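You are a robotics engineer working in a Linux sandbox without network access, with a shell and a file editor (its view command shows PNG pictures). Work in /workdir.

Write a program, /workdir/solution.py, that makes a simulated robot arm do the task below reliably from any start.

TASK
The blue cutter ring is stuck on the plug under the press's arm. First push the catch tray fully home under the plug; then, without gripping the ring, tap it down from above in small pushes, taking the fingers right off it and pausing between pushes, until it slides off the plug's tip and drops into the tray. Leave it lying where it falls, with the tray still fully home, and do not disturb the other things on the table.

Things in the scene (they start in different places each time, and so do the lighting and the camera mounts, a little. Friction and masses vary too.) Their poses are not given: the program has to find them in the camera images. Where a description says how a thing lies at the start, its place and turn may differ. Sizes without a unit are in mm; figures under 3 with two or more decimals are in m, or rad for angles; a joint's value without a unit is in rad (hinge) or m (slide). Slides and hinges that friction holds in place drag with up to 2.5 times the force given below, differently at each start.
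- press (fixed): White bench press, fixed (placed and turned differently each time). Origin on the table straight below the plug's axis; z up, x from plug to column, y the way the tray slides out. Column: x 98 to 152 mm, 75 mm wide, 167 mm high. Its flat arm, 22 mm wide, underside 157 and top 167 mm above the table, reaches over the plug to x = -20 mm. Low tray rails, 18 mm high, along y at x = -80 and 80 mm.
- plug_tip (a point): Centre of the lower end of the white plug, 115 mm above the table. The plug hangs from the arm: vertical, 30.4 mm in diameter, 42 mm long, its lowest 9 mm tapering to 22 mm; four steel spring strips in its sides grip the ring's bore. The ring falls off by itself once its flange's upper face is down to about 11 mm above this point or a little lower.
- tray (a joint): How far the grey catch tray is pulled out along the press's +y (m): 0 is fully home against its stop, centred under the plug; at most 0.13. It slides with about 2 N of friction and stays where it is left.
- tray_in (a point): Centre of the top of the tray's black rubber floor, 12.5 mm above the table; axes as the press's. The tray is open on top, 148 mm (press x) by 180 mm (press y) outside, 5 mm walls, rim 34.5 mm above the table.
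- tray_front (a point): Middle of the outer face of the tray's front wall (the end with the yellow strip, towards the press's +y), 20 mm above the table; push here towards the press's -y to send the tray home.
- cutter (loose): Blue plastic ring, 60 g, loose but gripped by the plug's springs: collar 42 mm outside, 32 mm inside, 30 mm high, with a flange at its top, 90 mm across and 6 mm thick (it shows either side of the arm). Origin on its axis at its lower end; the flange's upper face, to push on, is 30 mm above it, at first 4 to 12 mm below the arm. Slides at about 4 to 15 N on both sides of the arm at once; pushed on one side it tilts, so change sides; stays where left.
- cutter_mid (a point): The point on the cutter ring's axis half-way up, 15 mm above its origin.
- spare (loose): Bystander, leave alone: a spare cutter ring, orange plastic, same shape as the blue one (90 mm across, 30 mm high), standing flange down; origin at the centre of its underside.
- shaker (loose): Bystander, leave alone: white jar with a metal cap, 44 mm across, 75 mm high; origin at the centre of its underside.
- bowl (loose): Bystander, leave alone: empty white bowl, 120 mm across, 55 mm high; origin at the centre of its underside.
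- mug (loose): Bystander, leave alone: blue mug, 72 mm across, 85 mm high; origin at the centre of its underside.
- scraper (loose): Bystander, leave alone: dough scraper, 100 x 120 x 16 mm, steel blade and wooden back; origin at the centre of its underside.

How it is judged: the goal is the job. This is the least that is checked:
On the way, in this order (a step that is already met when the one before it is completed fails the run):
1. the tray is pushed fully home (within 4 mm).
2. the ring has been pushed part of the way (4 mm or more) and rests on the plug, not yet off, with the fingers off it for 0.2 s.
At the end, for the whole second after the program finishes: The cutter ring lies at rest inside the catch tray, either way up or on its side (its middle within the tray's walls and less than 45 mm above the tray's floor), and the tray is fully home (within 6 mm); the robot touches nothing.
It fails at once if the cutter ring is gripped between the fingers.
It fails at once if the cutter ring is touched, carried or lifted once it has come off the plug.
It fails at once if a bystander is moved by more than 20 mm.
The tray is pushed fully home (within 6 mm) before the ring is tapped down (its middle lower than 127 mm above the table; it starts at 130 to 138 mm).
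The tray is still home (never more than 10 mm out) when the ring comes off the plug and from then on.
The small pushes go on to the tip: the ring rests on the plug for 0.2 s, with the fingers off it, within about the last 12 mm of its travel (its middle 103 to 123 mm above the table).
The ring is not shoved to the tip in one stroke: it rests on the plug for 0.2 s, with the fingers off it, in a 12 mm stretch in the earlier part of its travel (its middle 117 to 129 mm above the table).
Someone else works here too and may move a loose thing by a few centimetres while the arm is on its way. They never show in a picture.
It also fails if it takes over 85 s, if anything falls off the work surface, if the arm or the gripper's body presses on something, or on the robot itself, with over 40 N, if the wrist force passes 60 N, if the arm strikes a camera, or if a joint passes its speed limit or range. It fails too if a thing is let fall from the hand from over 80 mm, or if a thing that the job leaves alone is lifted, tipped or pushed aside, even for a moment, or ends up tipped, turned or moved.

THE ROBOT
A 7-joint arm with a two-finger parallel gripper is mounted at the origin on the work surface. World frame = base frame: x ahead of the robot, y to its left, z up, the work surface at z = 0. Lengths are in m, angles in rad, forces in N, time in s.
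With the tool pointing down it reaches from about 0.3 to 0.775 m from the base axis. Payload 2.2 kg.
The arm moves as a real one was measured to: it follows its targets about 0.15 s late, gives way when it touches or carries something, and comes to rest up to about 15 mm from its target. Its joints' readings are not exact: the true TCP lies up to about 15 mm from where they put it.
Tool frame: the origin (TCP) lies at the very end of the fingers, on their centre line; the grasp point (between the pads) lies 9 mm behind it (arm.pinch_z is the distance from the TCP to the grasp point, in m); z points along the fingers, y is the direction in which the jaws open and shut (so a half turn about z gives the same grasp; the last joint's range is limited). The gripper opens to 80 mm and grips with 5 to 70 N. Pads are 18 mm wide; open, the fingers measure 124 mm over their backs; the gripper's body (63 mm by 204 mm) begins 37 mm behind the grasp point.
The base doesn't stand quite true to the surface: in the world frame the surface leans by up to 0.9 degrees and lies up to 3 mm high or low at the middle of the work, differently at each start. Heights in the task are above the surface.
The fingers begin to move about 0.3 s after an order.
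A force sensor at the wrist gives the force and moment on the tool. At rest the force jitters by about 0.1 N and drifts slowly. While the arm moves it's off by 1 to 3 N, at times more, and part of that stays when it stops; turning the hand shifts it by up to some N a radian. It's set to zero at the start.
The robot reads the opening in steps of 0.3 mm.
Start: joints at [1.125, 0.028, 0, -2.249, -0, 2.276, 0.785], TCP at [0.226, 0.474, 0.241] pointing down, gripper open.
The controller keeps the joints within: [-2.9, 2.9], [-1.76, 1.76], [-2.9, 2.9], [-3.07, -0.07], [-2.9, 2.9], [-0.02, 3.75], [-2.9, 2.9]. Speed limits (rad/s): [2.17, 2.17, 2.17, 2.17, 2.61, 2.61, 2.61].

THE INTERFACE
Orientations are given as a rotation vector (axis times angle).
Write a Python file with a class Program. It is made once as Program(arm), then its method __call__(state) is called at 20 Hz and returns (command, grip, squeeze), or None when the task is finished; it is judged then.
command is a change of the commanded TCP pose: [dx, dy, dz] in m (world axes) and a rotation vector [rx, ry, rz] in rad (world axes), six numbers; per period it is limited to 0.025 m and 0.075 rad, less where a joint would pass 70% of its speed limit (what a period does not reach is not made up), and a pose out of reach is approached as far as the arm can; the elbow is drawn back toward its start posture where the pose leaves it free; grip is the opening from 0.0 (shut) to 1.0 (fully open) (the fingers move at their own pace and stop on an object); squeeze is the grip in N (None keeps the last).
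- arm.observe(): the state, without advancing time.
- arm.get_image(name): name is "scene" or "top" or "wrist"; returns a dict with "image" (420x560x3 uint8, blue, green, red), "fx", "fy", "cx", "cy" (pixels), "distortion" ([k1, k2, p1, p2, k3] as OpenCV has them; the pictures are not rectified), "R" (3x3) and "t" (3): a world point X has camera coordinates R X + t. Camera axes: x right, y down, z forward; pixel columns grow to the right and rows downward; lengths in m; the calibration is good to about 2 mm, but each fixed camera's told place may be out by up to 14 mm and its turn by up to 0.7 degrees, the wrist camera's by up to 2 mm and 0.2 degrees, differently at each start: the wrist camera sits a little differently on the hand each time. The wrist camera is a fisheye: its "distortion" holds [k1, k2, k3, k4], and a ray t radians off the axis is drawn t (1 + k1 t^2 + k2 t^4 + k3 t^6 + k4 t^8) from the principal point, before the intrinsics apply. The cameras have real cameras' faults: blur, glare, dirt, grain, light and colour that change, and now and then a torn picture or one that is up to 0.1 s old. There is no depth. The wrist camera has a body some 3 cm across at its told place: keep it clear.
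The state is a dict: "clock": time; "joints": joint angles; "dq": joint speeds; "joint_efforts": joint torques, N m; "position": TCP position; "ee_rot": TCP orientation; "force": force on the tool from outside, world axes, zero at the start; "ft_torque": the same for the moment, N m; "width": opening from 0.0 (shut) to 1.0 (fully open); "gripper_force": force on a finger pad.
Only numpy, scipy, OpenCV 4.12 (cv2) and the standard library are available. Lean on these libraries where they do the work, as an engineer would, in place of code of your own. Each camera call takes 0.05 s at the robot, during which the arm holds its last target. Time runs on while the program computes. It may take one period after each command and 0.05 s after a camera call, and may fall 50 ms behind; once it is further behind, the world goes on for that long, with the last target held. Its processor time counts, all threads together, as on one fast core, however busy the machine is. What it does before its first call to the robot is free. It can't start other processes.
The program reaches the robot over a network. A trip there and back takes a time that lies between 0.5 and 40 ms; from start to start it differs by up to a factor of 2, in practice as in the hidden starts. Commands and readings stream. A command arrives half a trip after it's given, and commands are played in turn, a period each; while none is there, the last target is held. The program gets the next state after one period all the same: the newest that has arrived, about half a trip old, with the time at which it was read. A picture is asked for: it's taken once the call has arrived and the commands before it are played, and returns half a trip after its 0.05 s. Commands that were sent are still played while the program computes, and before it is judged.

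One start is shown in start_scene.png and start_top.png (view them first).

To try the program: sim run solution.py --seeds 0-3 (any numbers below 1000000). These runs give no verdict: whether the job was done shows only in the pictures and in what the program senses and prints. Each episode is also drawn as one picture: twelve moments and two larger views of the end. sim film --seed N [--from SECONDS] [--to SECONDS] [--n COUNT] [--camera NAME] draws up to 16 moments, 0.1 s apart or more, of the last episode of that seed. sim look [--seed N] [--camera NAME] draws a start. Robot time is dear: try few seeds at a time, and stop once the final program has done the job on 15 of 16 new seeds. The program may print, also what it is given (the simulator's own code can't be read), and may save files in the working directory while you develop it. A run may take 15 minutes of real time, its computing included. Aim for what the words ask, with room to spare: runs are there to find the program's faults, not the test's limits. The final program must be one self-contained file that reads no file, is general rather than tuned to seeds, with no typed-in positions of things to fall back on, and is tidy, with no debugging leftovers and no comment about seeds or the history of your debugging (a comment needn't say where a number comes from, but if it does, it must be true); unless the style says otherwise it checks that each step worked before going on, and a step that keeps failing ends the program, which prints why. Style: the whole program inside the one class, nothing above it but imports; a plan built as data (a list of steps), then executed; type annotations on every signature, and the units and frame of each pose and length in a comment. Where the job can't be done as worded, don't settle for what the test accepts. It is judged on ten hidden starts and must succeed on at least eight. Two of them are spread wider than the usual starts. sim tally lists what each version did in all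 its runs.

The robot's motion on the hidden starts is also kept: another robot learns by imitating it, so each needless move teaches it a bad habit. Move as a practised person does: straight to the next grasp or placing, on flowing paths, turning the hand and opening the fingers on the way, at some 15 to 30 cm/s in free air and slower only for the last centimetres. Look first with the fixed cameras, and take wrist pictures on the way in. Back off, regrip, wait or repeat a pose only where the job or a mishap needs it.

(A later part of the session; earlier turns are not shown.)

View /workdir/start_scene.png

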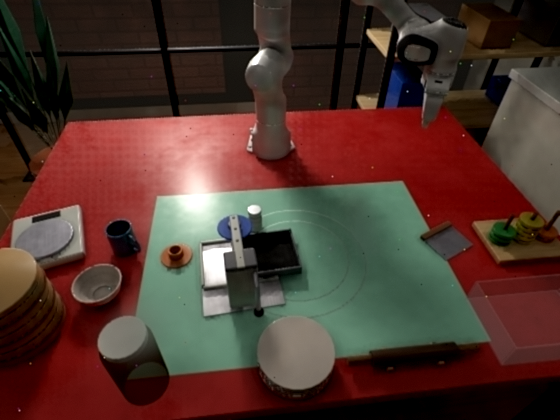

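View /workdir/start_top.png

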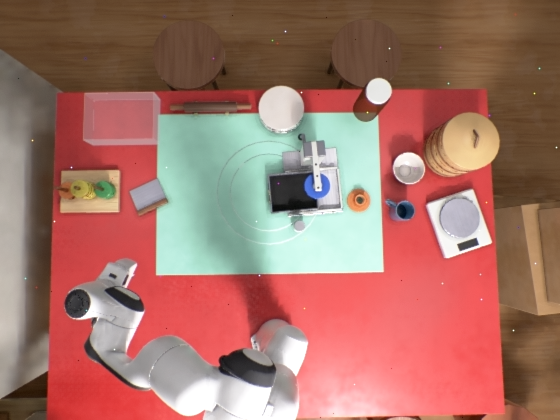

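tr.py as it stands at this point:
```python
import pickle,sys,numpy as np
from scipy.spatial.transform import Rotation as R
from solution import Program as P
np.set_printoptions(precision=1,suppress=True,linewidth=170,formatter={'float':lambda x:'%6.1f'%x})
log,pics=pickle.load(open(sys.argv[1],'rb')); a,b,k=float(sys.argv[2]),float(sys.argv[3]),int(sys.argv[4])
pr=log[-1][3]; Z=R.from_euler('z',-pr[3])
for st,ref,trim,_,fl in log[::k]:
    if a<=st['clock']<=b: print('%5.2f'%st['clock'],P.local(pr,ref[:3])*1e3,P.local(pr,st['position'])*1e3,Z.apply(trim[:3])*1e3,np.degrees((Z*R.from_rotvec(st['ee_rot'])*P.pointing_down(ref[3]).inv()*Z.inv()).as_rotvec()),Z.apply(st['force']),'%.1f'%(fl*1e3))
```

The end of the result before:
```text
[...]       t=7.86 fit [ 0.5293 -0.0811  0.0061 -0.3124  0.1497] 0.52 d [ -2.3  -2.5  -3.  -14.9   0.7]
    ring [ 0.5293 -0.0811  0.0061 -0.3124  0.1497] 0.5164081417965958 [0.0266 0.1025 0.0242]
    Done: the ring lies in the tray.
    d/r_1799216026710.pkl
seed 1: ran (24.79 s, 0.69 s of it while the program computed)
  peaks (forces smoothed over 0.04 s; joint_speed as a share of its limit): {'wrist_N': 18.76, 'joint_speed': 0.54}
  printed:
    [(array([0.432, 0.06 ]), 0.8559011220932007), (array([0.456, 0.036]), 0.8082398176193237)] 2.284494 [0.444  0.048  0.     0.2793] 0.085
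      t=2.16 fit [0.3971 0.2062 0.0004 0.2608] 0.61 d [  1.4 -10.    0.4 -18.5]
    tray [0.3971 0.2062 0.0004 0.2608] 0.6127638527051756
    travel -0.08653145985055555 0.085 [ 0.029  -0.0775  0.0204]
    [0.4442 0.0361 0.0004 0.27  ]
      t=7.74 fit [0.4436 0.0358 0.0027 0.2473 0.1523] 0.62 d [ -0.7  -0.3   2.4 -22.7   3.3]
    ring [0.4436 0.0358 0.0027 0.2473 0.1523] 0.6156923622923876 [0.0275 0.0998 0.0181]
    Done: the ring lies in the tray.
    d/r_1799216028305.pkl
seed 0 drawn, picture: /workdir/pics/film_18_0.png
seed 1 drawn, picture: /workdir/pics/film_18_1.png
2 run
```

```bash
cd /workdir; python3 tr.py d/r_1799216028305.pkl 1.8 30 2
```

View /workdir/pics/film_18_1.png

```text
 1.86 [  15.7  251.8  129.1] [  -6.8  287.1  150.7] [   0.2    0.3   -0.4] [  -0.8    0.5  -10.0] [   0.4    0.4    2.2] 149.0
 1.96 [  21.2  241.3  124.1] [   3.8  266.4  140.5] [   0.4    0.5   -0.7] [  -0.7    0.5   -8.0] [   0.7   -0.1   -0.4] 149.0
 2.06 [  23.2  237.5  122.3] [  11.6  249.7  131.4] [   0.9    0.9   -1.0] [  -0.5    0.5   -5.4] [  -0.1   -0.1   -0.2] 149.0
 2.16 [  23.2  237.3  121.4] [  16.7  238.1  124.5] [   1.7    1.4   -1.2] [  -0.4    0.4   -2.9] [   1.2   -0.3   -0.9] 149.0
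 2.34 [  23.2  236.1  114.9] [  20.6  233.7  120.9] [   2.2    2.2   -1.3] [  -0.3    0.2   -0.9] [   0.4    0.2   -0.2] 149.0
 2.44 [  23.1  233.8  103.7] [  20.5  236.6  121.3] [   2.6    2.4   -1.4] [  -0.2    0.2   -0.4] [  -0.0    0.5    0.4] 149.0
 2.54 [  23.0  230.5   89.5] [  20.4  237.8  119.1] [   3.0    2.3   -1.4] [  -0.1    0.1   -0.1] [   0.0    0.9    0.9] 149.0
 2.64 [  22.9  226.5   74.1] [  20.9  236.1  111.2] [   3.2    2.3   -1.4] [  -0.0    0.2    0.1] [   0.6    0.7    1.3] 149.0
 2.74 [  22.8  221.8   59.3] [  21.4  232.2   97.5] [   3.4    2.3   -1.4] [  -0.1    0.3    0.2] [  -0.1    0.1    1.7] 149.0
 2.84 [  22.8  216.6   46.9] [  21.4  227.6   80.5] [   3.5    2.4   -1.4] [  -0.1    0.4    0.2] [   0.6   -0.0    0.1] 149.0
 2.94 [  22.9  210.8   37.3] [  21.0  222.7   63.3] [   3.7    2.5   -1.5] [  -0.2    0.4    0.2] [  -0.3    0.1    0.1] 149.0
 3.04 [  23.1  204.1   27.5] [  20.6  217.6   48.6] [   4.0    2.6   -1.5] [  -0.2    0.4    0.1] [  -0.1   -0.2   -0.9] 149.0
 3.14 [  23.2  197.3   20.7] [  20.7  212.0   37.6] [   4.3    2.5   -1.4] [  -0.2    0.3    0.1] [   0.1    0.4   -0.2] 149.0
 3.24 [  23.4  191.1   18.7] [  21.2  205.6   29.0] [   4.6    2.5   -1.4] [  -0.1    0.2    0.0] [   0.3    0.8   -0.9] 149.0
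 3.34 [  23.5  184.3   17.4] [  21.8  198.6   22.0] [   4.8    2.6   -1.6] [  -0.1    0.2    0.0] [  -0.3    0.3   -0.9] 149.0
 3.44 [  23.7  176.8   16.7] [  22.9  192.5   18.0] [   4.9    2.6   -1.5] [   0.0    0.1   -0.1] [  -0.6    2.2    2.3] 149.0
 3.54 [  23.9  168.9   16.4] [  23.5  189.7   17.4] [   4.9    2.6   -1.4] [   0.2    0.2   -0.2] [  -3.0    3.9    0.9] 149.0
 3.64 [  24.1  160.6   16.5] [  24.4  185.2   17.1] [   4.8    2.5   -1.4] [   0.3    0.2   -0.2] [  -2.3    4.2    0.7] 149.0
 3.74 [  24.3  152.4   16.9] [  25.2  177.6   16.5] [   4.6    2.5   -1.5] [   0.4    0.3   -0.3] [  -1.9    4.2    1.9] 149.0
 3.84 [  24.5  144.3   17.5] [  25.9  168.5   16.0] [   4.3    2.5   -1.5] [   0.4    0.4   -0.4] [  -2.3    4.2    1.9] 149.0
 3.94 [  24.6  136.7   18.1] [  26.6  159.8   15.5] [   4.0    2.5   -1.4] [   0.4    0.5   -0.5] [  -2.7    3.7    1.3] 149.0
 4.04 [  24.8  129.6   18.8] [  27.2  151.7   15.0] [   3.5    2.5   -1.1] [   0.4    0.4   -0.5] [  -1.9    4.2    2.5] 149.0
 4.14 [  24.9  123.4   19.3] [  27.7  144.3   14.6] [   3.0    2.5   -0.7] [   0.4    0.3   -0.5] [  -1.5    4.0    3.0] 149.0
 4.24 [  25.0  118.3   19.6] [  28.1  137.3   14.4] [   2.4    2.6   -0.1] [   0.4    0.3   -0.5] [  -1.7    3.6    2.4] 149.0
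 4.34 [  25.1  114.2   19.6] [  28.2  131.1   14.5] [   1.8    2.6    0.7] [   0.5    0.2   -0.5] [  -0.8    3.4    0.7] 149.0
 4.44 [  25.2  110.2   19.6] [  28.3  125.8   14.6] [   1.1    2.6    1.6] [   0.5    0.1   -0.5] [  -0.5    3.3   -0.1] 149.0
 4.54 [  25.3  106.2   19.6] [  28.3  121.6   14.7] [   0.5    2.5    2.5] [   0.4   -0.0   -0.4] [   0.4    3.5   -0.9] 149.0
 4.64 [  25.4  102.2   19.6] [  28.4  118.0   14.7] [  -0.1    2.5    3.5] [   0.4   -0.1   -0.3] [   1.1    3.4   -2.4] 149.0
 4.74 [  25.5   98.2   19.6] [  28.4  114.4   14.9] [  -0.7    2.4    4.4] [   0.3   -0.2   -0.2] [   1.3    3.7   -2.7] 149.0
 4.84 [  25.6   94.2   19.6] [  28.3  110.5   15.4] [  -1.3    2.4    5.2] [   0.2   -0.2   -0.1] [   1.2    3.8   -2.6] 149.0
 4.94 [  25.7   90.2   19.6] [  28.0  106.4   16.3] [  -1.8    2.4    5.8] [   0.2   -0.2   -0.1] [   1.0    3.6   -2.5] 149.0
 5.04 [  25.8   86.2   19.6] [  27.7  102.2   17.4] [  -2.3    2.3    6.3] [   0.1   -0.3   -0.1] [   0.8    3.9   -2.4] 149.0
 5.14 [  25.9   82.3   19.6] [  27.5  100.3   18.0] [  -2.7    2.3    6.6] [   0.2   -0.3   -0.0] [   1.4    4.9   -2.2] 149.0
 5.24 [  25.9   78.3   19.6] [  27.5  100.1   18.0] [  -3.1    2.3    6.9] [   0.3   -0.3   -0.0] [   2.7   10.2   -4.8] 149.0
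 5.34 [  26.0   74.3   19.6] [  27.5   99.9   18.0] [  -3.4    2.2    7.2] [   0.4   -0.3   -0.1] [   2.8   13.9   -5.4] 149.0
 5.44 [  25.8   83.0   21.4] [  27.5   99.7   18.1] [  -3.8    1.7    8.0] [   0.5   -0.3   -0.4] [   2.9   17.0   -5.8] 149.0
 5.54 [  25.4  100.3   26.4] [  27.5   99.6   18.1] [  -4.1    1.4    8.9] [   0.6   -0.3   -0.6] [   2.9   17.1   -6.2] 149.0
 5.64 [  25.2  113.3   34.4] [  27.5  100.4   18.4] [  -4.3    1.1    9.7] [   0.5   -0.3    0.3] [   1.5    7.4   -6.1] 149.0
 5.74 [  25.2  119.6   47.3] [  27.9  102.4   22.0] [  -4.5    0.7   10.2] [   0.3   -0.6    2.7] [  -0.1   -0.3   -1.2] 149.0
 5.84 [  25.5  122.4   64.4] [  30.0  110.4   31.5] [  -4.9    0.8   10.2] [   0.3   -1.4    5.3] [   0.5   -0.3   -0.4] 149.0
 5.94 [  25.7  122.8   83.5] [  30.9  121.7   44.6] [  -5.4    0.7   10.2] [   0.3   -1.8    7.4] [  -0.2    1.1   -1.0] 149.0
 6.04 [  25.6  121.5  102.2] [  31.7  128.2   61.2] [  -5.9    0.3   10.2] [   0.3   -1.8    9.1] [  -0.0    0.7   -0.1] 149.0
 6.14 [  25.0  119.6  118.3] [  32.6  128.2   80.9] [  -6.4   -0.1   10.2] [   0.2   -1.7   10.5] [   0.9    1.3    0.0] 149.0
 6.24 [  23.6  116.6  132.5] [  32.6  124.9  101.7] [  -7.1   -0.4   10.1] [   0.1   -1.5   11.9] [   0.4    1.2    0.8] 149.0
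 6.34 [  21.6  111.7  146.2] [  30.9  121.4  120.7] [  -7.7   -0.7   10.0] [   0.1   -1.3   13.6] [  -0.4    0.3   -0.3] 149.0
 6.44 [  19.3  105.3  159.1] [  27.8  118.4  136.4] [  -8.2   -0.9    9.8] [   0.1   -1.1   15.4] [   0.7    0.5    0.3] 149.0
 6.54 [  16.6   97.8  170.9] [  24.4  114.7  149.6] [  -8.6   -1.3    9.5] [   0.0   -0.9   16.8] [   0.1    1.0    0.1] 149.0
 6.64 [  14.0   89.6  181.3] [  21.5  109.3  161.9] [  -8.8   -1.7    9.2] [  -0.0   -0.7   17.7] [  -0.3    0.2   -0.1] 149.0
 6.74 [  11.6   80.9  190.0] [  18.6  101.8  173.7] [  -9.0   -2.1    8.8] [  -0.0   -0.6   18.2] [  -0.1   -0.5    0.9] 149.0
 6.84 [   9.5   72.1  196.6] [  15.6   92.5  184.7] [  -9.2   -2.4    8.4] [  -0.0   -0.5   18.0] [   0.2    1.0   -1.2] 149.0
 6.94 [   7.8   62.3  200.5] [  12.4   82.7  194.0] [  -9.4   -2.7    7.9] [  -0.0   -0.4   17.9] [  -0.5    0.8    0.5] 149.0
 7.04 [   6.0   49.9  201.6] [   9.3   73.1  201.2] [  -9.4   -2.9    7.3] [  -0.0   -0.4   19.0] [   0.5    0.4    0.2] 149.0
 7.14 [   4.4   36.1  200.6] [   6.5   63.3  205.8] [  -9.2   -2.9    6.8] [  -0.1   -0.4   20.3] [   0.1    1.4    0.7] 149.0
 7.24 [   2.9   22.7  198.4] [   4.0   51.5  207.3] [  -9.0   -2.9    6.2] [  -0.1   -0.4   20.7] [  -0.5   -0.0   -0.3] 149.0
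 7.34 [   1.8   11.2  195.8] [   1.3   37.4  206.1] [  -8.7   -2.8    5.6] [  -0.1   -0.2   19.5] [  -1.1    0.1    0.1] 149.0
 7.44 [   1.0    3.2  193.6] [  -2.0   23.0  204.4] [  -8.1   -2.7    4.9] [  -0.1    0.1   16.5] [  -0.1    0.3    0.9] 149.0
 7.54 [   0.7    0.1  192.6] [  -5.1   10.8  202.8] [  -7.0   -2.5    3.8] [  -0.0    0.3   11.8] [  -1.1   -0.3    0.4] 149.0
 7.64 [   0.7    0.1  192.6] [  -7.3    2.2  201.1] [  -5.4   -2.2    2.4] [  -0.0    0.5    7.0] [  -0.9   -0.5    0.4] 149.0
 7.74 [   0.7    0.1  192.1] [  -8.6   -1.7  198.7] [  -3.6   -1.9    1.2] [  -0.0    0.8    4.2] [  -0.7   -0.9    0.7] 152.3
 7.92 [   0.6    0.1  188.5] [  -8.6   -1.4  195.4] [  -1.7   -1.6    1.0] [  -0.0    1.0    2.7] [  -0.4   -0.1    0.1] 152.3
 8.03 [   0.5    0.1  182.3] [  -7.9   -1.0  194.6] [  -0.1   -1.4    1.0] [  -0.1    0.9    2.4] [  -0.3    0.5    0.3] 152.3
 8.12 [   0.4    0.1  175.0] [  -6.5   -0.6  192.9] [   1.2   -1.2    1.0] [  -0.2    0.7    2.1] [  -0.0    0.0    0.4] 152.3
 8.22 [   0.2    0.0  167.6] [  -4.8   -0.4  188.6] [   2.1   -1.2    1.0] [  -0.3    0.6    1.9] [  -0.5    0.4    0.3] 152.3
 8.32 [   0.1    0.0  161.5] [  -3.1   -0.6  181.7] [   2.8   -1.0    0.9] [  -0.4    0.6    1.7] [  -0.6    0.5    0.2] 152.3
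 8.43 [   0.0    0.0  157.8] [  -1.7   -1.2  173.3] [   3.2   -0.9    0.9] [  -0.5    0.6    1.5] [  -0.1    0.1    0.1] 152.3
 8.53 [   0.0    0.0  157.3] [  -0.6   -1.7  165.4] [   3.4   -0.5    0.9] [  -0.6    0.6    1.2] [  -0.4    0.2   -0.5] 152.3
 8.62 [   0.0    0.0  157.3] [   0.3   -1.9  159.8] [   3.4   -0.2    0.7] [  -0.7    0.6    0.9] [   0.0    0.4   -0.6] 152.3
 8.72 [   0.0    0.0  157.3] [   1.0   -1.8  157.6] [   3.3    0.2    0.5] [  -0.7    0.5    0.7] [  -0.2    0.1   -0.5] 152.3
 8.82 [   0.0    0.0  155.8] [   1.5   -1.5  157.7] [   3.0    0.5    0.5] [  -0.5    0.4    0.5] [  -0.3   -0.1   -0.0] 152.3
 9.01 [   0.0    0.0  152.8] [   2.0   -1.1  157.8] [   2.6    0.8    0.5] [  -0.3    0.2    0.2] [  -0.4    0.1   -0.1] 152.3
 9.11 [   0.0    0.0  149.8] [   2.0   -1.0  157.7] [   2.2    1.0    0.5] [  -0.3    0.2    0.1] [  -0.2   -0.1    0.2] 152.3
 9.21 [   0.0    0.0  146.8] [   1.2   -0.6  156.3] [   1.9    1.1    0.5] [  -0.2    0.1   -0.0] [  -0.2    0.1    0.6] 152.3
 9.31 [   0.0    0.0  143.8] [   0.3   -0.2  153.6] [   1.8    1.1    0.4] [  -0.1    0.0   -0.1] [  -0.2    0.1    1.2] 152.3
 9.41 [   0.0    0.0  140.8] [   0.4   -0.2  151.2] [   1.8    1.2    0.4] [  -0.1   -0.1   -0.2] [  -0.3    0.2    1.3] 152.3
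 9.51 [   0.0    0.0  140.1] [   0.3   -0.1  148.6] [   1.7    1.2    0.4] [  -0.1   -0.1   -0.3] [  -0.2   -0.1    1.4] 148.3
 9.61 [   0.0    0.0  145.2] [   0.3   -0.1  145.6] [   1.6    1.2   -0.1] [  -0.1   -0.2   -0.3] [  -0.2    0.1    1.7] 148.3
 9.71 [   0.0    0.0  151.3] [   0.3   -0.0  143.3] [   1.6    1.2   -0.1] [  -0.1   -0.1   -0.4] [   0.1    0.0    1.2] 148.3
 9.81 [   0.0    0.0  154.3] [   0.4   -0.0  143.1] [   1.5    1.2   -0.1] [  -0.1   -0.1   -0.4] [  -0.2    0.0    0.1] 148.3
 9.91 [   0.0    0.0  154.3] [   1.2   -0.0  144.8] [   1.3    1.2   -0.1] [  -0.1   -0.3   -0.4] [  -0.4    0.2   -0.5] 148.3
10.01 [   0.0    0.0  154.3] [   2.8   -0.2  148.4] [   0.8    1.3    0.9] [  -0.2   -0.8   -0.4] [  -0.0    0.1    0.3] 148.3
10.11 [   0.0    0.0  154.3] [   3.9   -0.3  151.0] [   0.1    1.3    1.7] [  -0.2   -1.1   -0.4] [  -0.2    0.1    0.5] 148.3
10.21 [   0.0    0.0  154.3] [   4.2   -0.4  151.9] [  -0.7    1.4    2.2] [  -0.2   -1.2   -0.4] [  -0.1    0.0    0.2] 148.3
10.31 [   0.0    0.0  154.3] [   4.2   -0.4  151.9] [  -1.6    1.5    2.7] [  -0.2   -1.3   -0.4] [  -0.2    0.0   -0.1] 148.3
10.49 [   0.0    0.0  151.3] [   3.4   -0.3  151.9] [  -2.3    1.5    2.8] [  -0.2   -1.0   -0.4] [  -0.1    0.0   -0.1] 148.3
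10.59 [   0.0    0.0  148.3] [   3.0   -0.2  152.2] [  -2.9    1.6    2.8] [  -0.1   -0.9   -0.4] [  -0.1    0.1    0.1] 148.3
10.69 [   0.0    0.0  145.3] [   2.3   -0.1  152.0] [  -3.4    1.6    2.8] [  -0.1   -0.8   -0.4] [  -0.2   -0.1   -0.0] 148.3
10.79 [   0.0    0.0  142.3] [   1.3    0.0  151.2] [  -3.7    1.6    2.8] [  -0.1   -0.6   -0.4] [  -0.1    0.3    0.2] 148.3
10.89 [   0.0    0.0  139.3] [  -0.5    0.3  149.6] [  -3.7    1.6    2.7] [  -0.1   -0.4   -0.4] [  -0.2    0.2    0.1] 148.3
10.99 [   0.0    0.0  136.3] [  -2.1    0.6  147.1] [  -3.3    1.5    2.7] [  -0.0   -0.1   -0.4] [  -0.3   -0.2    0.3] 148.3
11.09 [   0.0    0.0  135.6] [  -3.3    0.7  144.2] [  -2.8    1.3    2.7] [   0.0    0.3   -0.4] [  -0.7   -0.1    0.2] 144.3
11.19 [   0.0    0.0  140.9] [  -4.5    0.8  141.4] [  -1.9    1.2    2.2] [   0.1    0.7   -0.4] [   0.8   -0.1    1.6] 144.3
11.29 [   0.0    0.0  147.2] [  -4.9    0.8  140.2] [  -1.1    1.0    2.2] [   0.1    0.8   -0.4] [   0.3   -0.2    0.5] 144.3
11.39 [   0.0    0.0  150.3] [  -4.0    0.8  140.8] [  -0.3    0.9    2.2] [   0.1    0.7   -0.4] [  -0.4   -0.1   -0.6] 144.3
11.49 [   0.0    0.0  150.3] [  -0.9    0.4  143.4] [   0.1    0.8    2.2] [   0.0    0.3   -0.4] [  -0.2   -0.1   -0.5] 144.3
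11.59 [   0.0    0.0  150.3] [   2.0   -0.1  147.0] [  -0.2    0.8    2.8] [  -0.1   -0.2   -0.4] [  -0.4    0.2    0.2] 144.3
11.69 [   0.0    0.0  150.3] [   2.8   -0.2  148.8] [  -0.8    0.8    3.1] [  -0.1   -0.4   -0.4] [  -0.6    0.1   -0.1] 144.3
11.79 [   0.0    0.0  150.3] [   3.0   -0.3  149.3] [  -1.4    0.9    3.3] [  -0.1   -0.4   -0.4] [  -0.2    0.0   -0.1] 144.3
11.89 [   0.0    0.0  150.3] [   3.0   -0.3  149.3] [  -2.0    0.9    3.6] [  -0.1   -0.4   -0.4] [  -0.3    0.1   -0.2] 144.3
12.07 [   0.0    0.0  147.3] [   2.8   -0.3  149.2] [  -2.5    1.0    3.6] [  -0.1   -0.4   -0.4] [  -0.2    0.1   -0.3] 144.3
12.18 [   0.0    0.0  144.3] [   2.7   -0.3  149.2] [  -3.1    1.1    3.6] [  -0.1   -0.4   -0.3] [  -0.4    0.1   -0.1] 144.3
12.28 [   0.0    0.0  141.3] [   2.4   -0.3  149.0] [  -3.5    1.1    3.6] [  -0.1   -0.3   -0.3] [  -0.1    0.1    0.0] 144.3
12.38 [   0.0    0.0  138.3] [   1.0   -0.1  148.0] [  -3.8    1.1    3.6] [  -0.1   -0.2   -0.2] [  -0.3   -0.2   -0.0] 144.3
12.47 [   0.0    0.0  135.3] [  -1.1    0.2  146.3] [  -3.7    1.1    3.6] [  -0.0    0.1   -0.2] [  -0.5    0.1    0.1] 144.3
12.57 [   0.0    0.0  132.3] [  -2.8    0.5  144.0] [  -3.2    1.0    3.5] [   0.0    0.4   -0.1] [  -0.2    0.2    0.4] 144.3
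12.68 [   0.0    0.0  129.3] [  -4.0    0.6  141.3] [  -2.5    0.9    3.5] [   0.1    0.8   -0.0] [  -0.1    0.3    0.7] 144.3
12.78 [   0.0    0.0  131.9] [  -5.0    0.8  138.6] [  -1.6    0.8    2.9] [   0.1    1.1    0.0] [   0.6   -0.1    1.4] 140.3
12.88 [   0.0    0.0  137.8] [  -5.0    0.8  136.8] [  -0.6    0.6    2.8] [   0.1    1.1    0.1] [   0.6    0.1    1.0] 140.3
12.97 [   0.0    0.0  143.6] [  -4.9    0.8  136.2] [   0.2    0.5    2.8] [   0.1    1.1    0.1] [  -0.3    0.1    0.2] 140.3
13.07 [   0.0    0.0  146.3] [  -3.5    0.5  137.2] [   1.0    0.4    2.8] [   0.1    0.9    0.1] [  -0.5    0.5   -0.3] 140.3
13.18 [   0.0    0.0  146.3] [  -0.2   -0.1  140.4] [   1.2    0.4    2.9] [   0.0    0.5    0.0] [  -0.0    0.6    0.2] 140.3
13.28 [   0.0    0.0  146.3] [   2.1   -0.6  144.2] [   0.8    0.5    3.3] [  -0.1   -0.0    0.0] [   0.3    0.3    0.3] 140.3
13.38 [   0.0    0.0  146.3] [   2.9   -0.7  146.2] [   0.3    0.6    3.4] [  -0.1   -0.3    0.0] [  -0.2    0.3    0.3] 140.3
13.47 [   0.0    0.0  146.3] [   3.1   -0.7  146.6] [  -0.3    0.8    3.3] [  -0.1   -0.3    0.0] [  -0.3    0.1    0.0] 140.3
13.57 [   0.0    0.0  146.3] [   3.1   -0.6  146.6] [  -0.9    0.9    3.2] [  -0.1   -0.3    0.0] [  -0.2    0.1    0.1] 140.3
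13.76 [   0.0    0.0  143.3] [   3.1   -0.6  146.6] [  -1.6    1.0    3.2] [  -0.1   -0.3    0.0] [  -0.3    0.1    0.0] 140.3
13.86 [   0.0    0.0  140.3] [   3.0   -0.6  146.6] [  -2.2    1.1    3.2] [  -0.1   -0.3    0.0] [   0.0    0.1   -0.1] 140.3
13.96 [   0.0    0.0  137.3] [   2.0   -0.4  145.8] [  -2.6    1.2    3.2] [  -0.1   -0.2    0.0] [  -0.2    0.4    0.2] 140.3
14.06 [   0.0    0.0  134.3] [  -0.2   -0.0  144.2] [  -2.7    1.3    3.2] [  -0.0    0.0    0.0] [  -0.2   -0.1    0.0] 140.3
14.16 [   0.0    0.0  131.3] [  -2.3    0.4  142.4] [  -2.3    1.2    3.2] [   0.0    0.3    0.0] [  -0.1    0.2    0.5] 140.3
14.26 [   0.0    0.0  128.3] [  -3.8    0.7  140.3] [  -1.7    1.1    3.1] [   0.1    0.6    0.0] [  -0.6   -0.2    0.6] 140.3
14.36 [   0.0    0.0  125.3] [  -4.6    0.9  137.7] [  -0.8    0.9    3.1] [   0.2    0.9    0.0] [  -0.6    0.1    0.2] 140.3
14.46 [   0.0    0.0  127.9] [  -4.4    0.9  134.8] [   0.1    0.7    2.5] [   0.2    0.9    0.0] [  -0.9    0.8    0.7] 136.3
14.56 [   0.0    0.0  133.8] [  -4.1    0.8  132.0] [   0.9    0.6    2.4] [   0.2    0.8    0.0] [  -0.8    0.6    0.2] 136.3
14.66 [   0.0    0.0  139.6] [  -3.3    0.7  130.8] [   1.5    0.5    2.4] [   0.1    0.6    0.0] [  -0.1    0.1   -0.5] 136.3
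14.76 [   0.0    0.0  142.3] [  -1.8    0.3  132.0] [   1.9    0.4    2.4] [   0.1    0.4   -0.0] [  -0.2    0.2   -0.5] 136.3
14.86 [   0.0    0.0  142.3] [   1.3   -0.2  135.6] [   1.8    0.4    2.5] [   0.0   -0.1   -0.0] [  -0.1   -0.0    0.4] 136.3
14.96 [   0.0    0.0  142.3] [   3.4   -0.6  139.8] [   1.2    0.5    3.0] [  -0.1   -0.7   -0.0] [  -0.4   -0.3    0.1] 136.3
15.06 [   0.0    0.0  142.3] [   4.3   -0.7  142.1] [   0.4    0.6    3.1] [  -0.1   -0.9   -0.0] [  -0.1    0.2    0.2] 136.3
15.16 [   0.0    0.0  142.3] [   4.5   -0.7  142.4] [  -0.5    0.8    3.1] [  -0.1   -1.0   -0.0] [  -0.5    0.0   -0.2] 136.3
15.26 [   0.0    0.0  142.3] [   4.5   -0.7  142.4] [  -1.4    0.9    3.1] [  -0.1   -1.0   -0.0] [  -0.2   -0.1   -0.0] 136.3
15.44 [   0.0    0.0  139.3] [   4.4   -0.6  142.3] [  -2.3    1.0    3.1] [  -0.1   -1.0   -0.0] [  -0.3   -0.1    0.1] 136.3
15.54 [   0.0    0.0  136.3] [   4.1   -0.6  142.1] [  -3.1    1.1    3.1] [  -0.1   -0.9   -0.0] [  -0.2   -0.0    0.1] 136.3
15.64 [   0.0    0.0  133.3] [   2.8   -0.4  141.2] [  -3.7    1.2    3.1] [  -0.1   -0.8   -0.0] [  -0.4   -0.0   -0.1] 136.3
15.74 [   0.0    0.0  130.3] [   0.6    0.0  139.6] [  -3.9    1.2    3.1] [  -0.0   -0.5   -0.0] [  -0.2    0.5   -0.4] 136.3
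15.84 [   0.0    0.0  127.3] [  -1.5    0.4  137.8] [  -3.7    1.2    3.0] [   0.0   -0.3   -0.0] [  -0.5   -0.1   -0.1] 136.3
15.94 [   0.0    0.0  124.3] [  -2.8    0.6  135.6] [  -3.2    1.1    3.0] [   0.1    0.0   -0.0] [   0.1   -0.2    0.2] 136.3
16.04 [   0.0    0.0  123.6] [  -4.1    0.8  132.7] [  -2.5    0.9    3.0] [   0.1    0.4   -0.0] [  -0.3   -0.1   -0.2] 132.3
16.14 [   0.0    0.0  128.9] [  -5.5    1.0  129.6] [  -1.5    0.7    2.4] [   0.2    0.8   -0.0] [  -0.6    0.0   -0.1] 132.3
16.24 [   0.0    0.0  135.2] [  -6.5    1.2  127.3] [  -0.4    0.5    2.4] [   0.2    1.1   -0.0] [  -0.4    0.4   -0.5] 132.3
16.34 [   0.0    0.0  138.3] [  -4.9    0.9  128.4] [   0.6    0.4    2.4] [   0.2    0.9   -0.0] [  -0.8    0.2   -0.2] 132.3
16.44 [   0.0    0.0  138.3] [  -0.7    0.2  131.8] [   1.0    0.3    2.4] [   0.1    0.4   -0.0] [  -0.2    0.2   -0.0] 132.3
16.54 [   0.0    0.0  138.3] [   2.3   -0.3  135.6] [   0.6    0.3    2.9] [   0.0   -0.1   -0.0] [  -0.2   -0.0    0.2] 132.3
16.64 [   0.0    0.0  138.3] [   3.1   -0.5  137.4] [   0.0    0.4    3.1] [  -0.0   -0.4   -0.0] [   0.0   -0.0    0.4] 132.3
16.74 [   0.0    0.0  138.3] [   3.3   -0.5  137.8] [  -0.6    0.5    3.3] [  -0.0   -0.4   -0.0] [  -0.3    0.2    0.1] 132.3
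16.84 [   0.0    0.0  138.3] [   3.3   -0.5  137.8] [  -1.3    0.6    3.4] [  -0.0   -0.4   -0.0] [  -0.3    0.1   -0.1] 132.3
17.02 [   0.0    0.0  135.3] [   3.3   -0.5  137.8] [  -1.9    0.7    3.4] [  -0.0   -0.4   -0.0] [  -0.5    0.1   -0.1] 132.3
17.12 [   0.0    0.0  132.3] [   3.3   -0.5  137.8] [  -2.6    0.8    3.4] [  -0.0   -0.4   -0.0] [  -0.4    0.2    0.1] 132.3
17.23 [   0.0    0.0  129.3] [   2.6   -0.4  137.3] [  -3.1    0.8    3.4] [  -0.0   -0.4   -0.0] [  -0.1    0.2   -0.2] 132.3
17.32 [   0.0    0.0  126.3] [   0.7   -0.0  135.9] [  -3.4    0.9    3.4] [   0.0   -0.1   -0.0] [  -0.3   -0.2   -0.5] 132.3
17.43 [   0.0    0.0  123.3] [  -1.5    0.3  134.2] [  -3.2    0.8    3.3] [   0.1    0.1   -0.0] [  -0.6   -0.1   -0.3] 132.3
17.52 [   0.0    0.0  120.3] [  -3.1    0.6  132.1] [  -2.7    0.7    3.3] [   0.1    0.4   -0.0] [  -0.1    0.1    0.1] 132.3
17.62 [   0.0    0.0  117.3] [  -4.3    0.8  129.4] [  -1.9    0.6    3.3] [   0.2    0.8   -0.0] [  -0.4    0.2    0.1] 132.3
17.73 [   0.0    0.0  119.9] [  -5.5    1.0  126.4] [  -0.8    0.4    2.7] [   0.2    1.1   -0.0] [  -0.0    0.7   -0.0] 128.3
17.82 [   0.0    0.0  125.8] [  -5.4    1.0  123.6] [   0.2    0.2    2.6] [   0.2    1.1   -0.0] [  -0.1    0.2   -0.2] 128.3
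17.93 [   0.0    0.0  131.6] [  -4.4    0.8  123.5] [   1.0    0.0    2.6] [   0.2    0.9   -0.0] [  -0.3    0.2   -0.0] 128.3
18.02 [   0.0    0.0  134.3] [  -2.7    0.5  124.7] [   1.6   -0.1    2.6] [   0.1    0.7   -0.0] [  -0.3    0.2   -0.5] 128.3
18.12 [   0.0    0.0  134.3] [   0.6   -0.0  128.1] [   1.6   -0.1    2.7] [   0.1    0.2   -0.0] [  -0.0   -0.0    0.0] 128.3
18.23 [   0.0    0.0  134.3] [   2.9   -0.4  131.9] [   1.1   -0.0    3.1] [  -0.0   -0.3   -0.0] [  -0.6    0.0    0.3] 128.3
18.32 [   0.0    0.0  134.3] [   3.8   -0.6  134.1] [   0.4    0.1    3.3] [  -0.1   -0.6   -0.0] [   0.0    0.1    0.3] 128.3
18.43 [   0.0    0.0  134.3] [   4.0   -0.6  134.4] [  -0.4    0.2    3.2] [  -0.1   -0.6   -0.0] [  -0.5    0.1   -0.1] 128.3
18.52 [   0.0    0.0  134.3] [   4.0   -0.6  134.4] [  -1.2    0.3    3.2] [  -0.1   -0.6   -0.0] [  -0.3    0.1    0.2] 128.3
18.71 [   0.0    0.0  131.3] [   3.9   -0.6  134.4] [  -1.9    0.4    3.2] [  -0.1   -0.6   -0.0] [  -0.4   -0.1   -0.0] 128.3
18.81 [   0.0    0.0  128.3] [   3.7   -0.5  134.3] [  -2.7    0.6    3.2] [  -0.1   -0.6   -0.0] [  -0.1    0.0    0.1] 128.3
18.91 [   0.0    0.0  125.3] [   2.4   -0.3  133.3] [  -3.2    0.6    3.2] [  -0.0   -0.5   -0.0] [  -0.1   -0.3    0.0] 128.3
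19.01 [   0.0    0.0  122.3] [   0.1    0.0  131.8] [  -3.4    0.6    3.2] [   0.0   -0.2   -0.0] [  -0.4    0.1   -0.0] 128.3
19.11 [   0.0    0.0  119.3] [  -2.0    0.4  130.1] [  -3.1    0.6    3.1] [   0.0    0.0   -0.0] [  -0.5   -0.0   -0.2] 128.3
19.21 [   0.0    0.0  116.3] [  -3.4    0.7  128.0] [  -2.5    0.5    3.1] [   0.1    0.3   -0.0] [  -0.5   -0.1    0.2] 128.3
19.31 [   0.0    0.0  113.3] [  -4.6    0.8  125.3] [  -1.7    0.3    3.1] [   0.1    0.7   -0.0] [   0.0   -0.2    0.0] 128.3
19.41 [   0.0    0.0  115.9] [  -5.0    0.9  123.2] [  -0.6    0.1    2.4] [   0.2    0.8   -0.0] [  -0.8   -0.1    4.1] 124.3
19.51 [   0.0    0.0  121.8] [  -4.3    0.7  123.2] [   0.2   -0.0    2.4] [   0.1    0.6   -0.0] [  -1.2    0.2    4.8] 124.3
19.61 [   0.0    0.0  127.6] [  -3.9    0.7  123.2] [   0.9   -0.1    2.4] [   0.1    0.5   -0.0] [  -0.7    0.0    1.7] 124.3
19.71 [   0.0    0.0  130.3] [  -3.3    0.6  123.6] [   1.5   -0.2    2.4] [   0.1    0.5   -0.0] [  -0.9   -0.2   -0.2] 124.3
19.81 [   0.0    0.0  130.3] [  -0.8    0.2  125.4] [   1.8   -0.3    2.4] [   0.1    0.2    0.0] [   0.1   -0.5   -0.3] 124.3
19.91 [   0.0    0.0  130.3] [   1.8   -0.2  127.9] [   1.6   -0.3    2.8] [  -0.0   -0.2    0.0] [   0.1    0.1    0.2] 124.3
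20.01 [   0.0    0.0  130.3] [   2.6   -0.4  129.2] [   1.1   -0.2    3.1] [  -0.0   -0.4    0.0] [  -0.3    0.1    0.1] 124.3
20.11 [   0.0    0.0  130.3] [   2.7   -0.4  129.5] [   0.6   -0.1    3.2] [  -0.0   -0.4    0.0] [  -0.4    0.1   -0.1] 124.3
20.21 [   0.0    0.0  130.3] [   2.7   -0.4  129.5] [   0.0   -0.1    3.4] [  -0.0   -0.4    0.0] [  -0.4    0.1   -0.1] 124.3
20.39 [   0.0    0.0  127.3] [   2.7   -0.4  129.5] [  -0.5    0.0    3.4] [  -0.0   -0.4   -0.0] [  -0.3    0.1   -0.0] 124.3
20.49 [   0.0    0.0  124.3] [   2.7   -0.4  129.5] [  -1.0    0.1    3.4] [  -0.0   -0.4   -0.0] [  -0.3    0.1   -0.1] 124.3
20.59 [   0.0    0.0  121.3] [   2.6   -0.4  129.5] [  -1.5    0.2    3.4] [  -0.0   -0.4   -0.0] [  -0.3   -0.1    0.1] 124.3
20.69 [   0.0    0.0  118.3] [   1.4   -0.2  128.6] [  -1.9    0.2    3.4] [  -0.0   -0.3   -0.0] [  -0.3   -0.1    0.4] 124.3
20.79 [   0.0    0.0  115.3] [  -0.5    0.1  126.9] [  -1.9    0.2    3.4] [   0.0   -0.0   -0.0] [  -0.4    0.2    0.4] 124.3
20.89 [   0.0    0.0  112.3] [  -2.2    0.4  124.4] [  -1.5    0.1    3.3] [   0.1    0.3   -0.0] [  -0.8   -0.5   -0.1] 124.3
20.99 [   0.0    0.0  109.3] [  -2.6    0.5  123.1] [  -1.0    0.0    3.3] [   0.1    0.5   -0.0] [   0.2    0.2    4.4] 124.3
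21.09 [   0.0    0.0  106.3] [  -2.6    0.5  123.1] [  -0.5   -0.1    3.2] [   0.1    0.5   -0.0] [  -1.9    0.4    7.5] 124.3
21.19 [   0.0    0.0  103.3] [  -2.1    0.4  123.0] [  -0.1   -0.1    3.2] [   0.1    0.3   -0.0] [  -2.5    0.6   10.7] 124.3
21.29 [   0.0    0.0  105.9] [  -1.3    0.2  122.9] [   0.2   -0.2    1.7] [   0.0    0.1   -0.0] [  -3.2    0.8   14.4] 122.0
21.39 [   0.0    0.0  112.0] [  -0.6    0.1  122.9] [   0.4   -0.2    1.5] [   0.0   -0.0   -0.0] [  -3.8    0.7   15.8] 122.0
21.49 [   0.0    0.0  119.3] [  -0.4    0.0  123.0] [   0.4   -0.2    1.5] [   0.0   -0.1   -0.0] [  -4.0    0.8   15.2] 122.0
21.59 [   0.0    0.0  125.4] [  -0.4    0.0  123.0] [   0.5   -0.2    1.5] [   0.0   -0.1   -0.0] [  -2.6    0.5   10.3] 122.0
21.69 [   0.0    0.0  128.0] [  -0.2   -0.0  123.2] [   0.5   -0.2    1.5] [   0.0   -0.1   -0.0] [  -0.9    0.3    2.9] 122.0
21.79 [   0.0    0.0  128.0] [   0.1    0.0  123.4] [   0.5   -0.2    1.5] [  -0.0   -0.2   -0.0] [  -0.3    0.3   -0.1] 122.0
21.89 [   0.0    0.0  128.0] [   1.2   -0.1  124.5] [   0.4   -0.2    2.1] [  -0.0   -0.3    0.0] [  -0.5   -0.1    0.1] 122.0
21.99 [   0.0    0.0  128.0] [   1.7   -0.1  125.4] [   0.0   -0.2    2.7] [  -0.0   -0.4    0.0] [  -0.5   -0.0    0.1] 122.0
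22.09 [   0.0    0.0  128.0] [   1.9   -0.2  125.9] [  -0.3   -0.2    3.1] [  -0.1   -0.5    0.0] [  -0.2    0.1   -0.0] 122.0
22.19 [   0.0    0.0  128.0] [   2.1   -0.2  126.2] [  -0.8   -0.1    3.5] [  -0.1   -0.5    0.0] [  -0.2    0.2   -0.1] 122.0
22.38 [   0.0    0.0  131.4] [   2.3   -0.3  126.8] [  -1.2   -0.1    3.6] [  -0.1   -0.6    0.0] [  -0.4   -0.1    0.1] 122.0
22.48 [   0.0    0.0  140.3] [   2.5   -0.3  127.0] [  -1.6   -0.0    3.6] [  -0.1   -0.6    0.0] [  -0.2    0.1   -0.1] 122.0
22.57 [   0.0    0.0  152.4] [   2.6   -0.3  128.3] [  -2.0    0.0    3.6] [  -0.1   -0.7    0.0] [  -0.1    0.4   -0.5] 122.0
22.68 [   0.0    0.0  165.6] [   3.0   -0.4  133.5] [  -2.3    0.1    3.6] [  -0.1   -0.6    0.0] [  -0.1   -0.4   -0.7] 122.0
22.77 [   0.0    0.0  177.7] [   4.2   -0.5  144.4] [  -2.8    0.1    3.6] [  -0.0   -0.6    0.0] [   0.2   -0.1   -0.0] 122.0
22.88 [   0.0    0.0  186.6] [   4.9   -0.6  158.9] [  -3.4    0.2    3.6] [   0.0   -0.6   -0.0] [   0.0    0.1    0.1] 122.0
22.98 [   0.0    0.0  190.0] [   4.2   -0.4  173.6] [  -4.1    0.3    3.6] [   0.0   -0.6   -0.0] [   0.4   -0.0    1.0] 122.0
23.07 [   0.0    0.0  190.0] [   2.4   -0.0  185.3] [  -4.7    0.3    3.6] [   0.1   -0.5   -0.0] [  -0.3    0.5    0.4] 122.0
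23.18 [   0.0    0.0  190.0] [   0.7    0.3  192.1] [  -4.9    0.2    3.4] [   0.1   -0.5    0.0] [   0.0   -0.1    0.8] 122.0
23.27 [   0.0    0.0  190.0] [  -0.3    0.5  193.4] [  -4.9    0.1    2.7] [   0.1   -0.3    0.0] [  -0.0    0.1    0.2] 122.0
```

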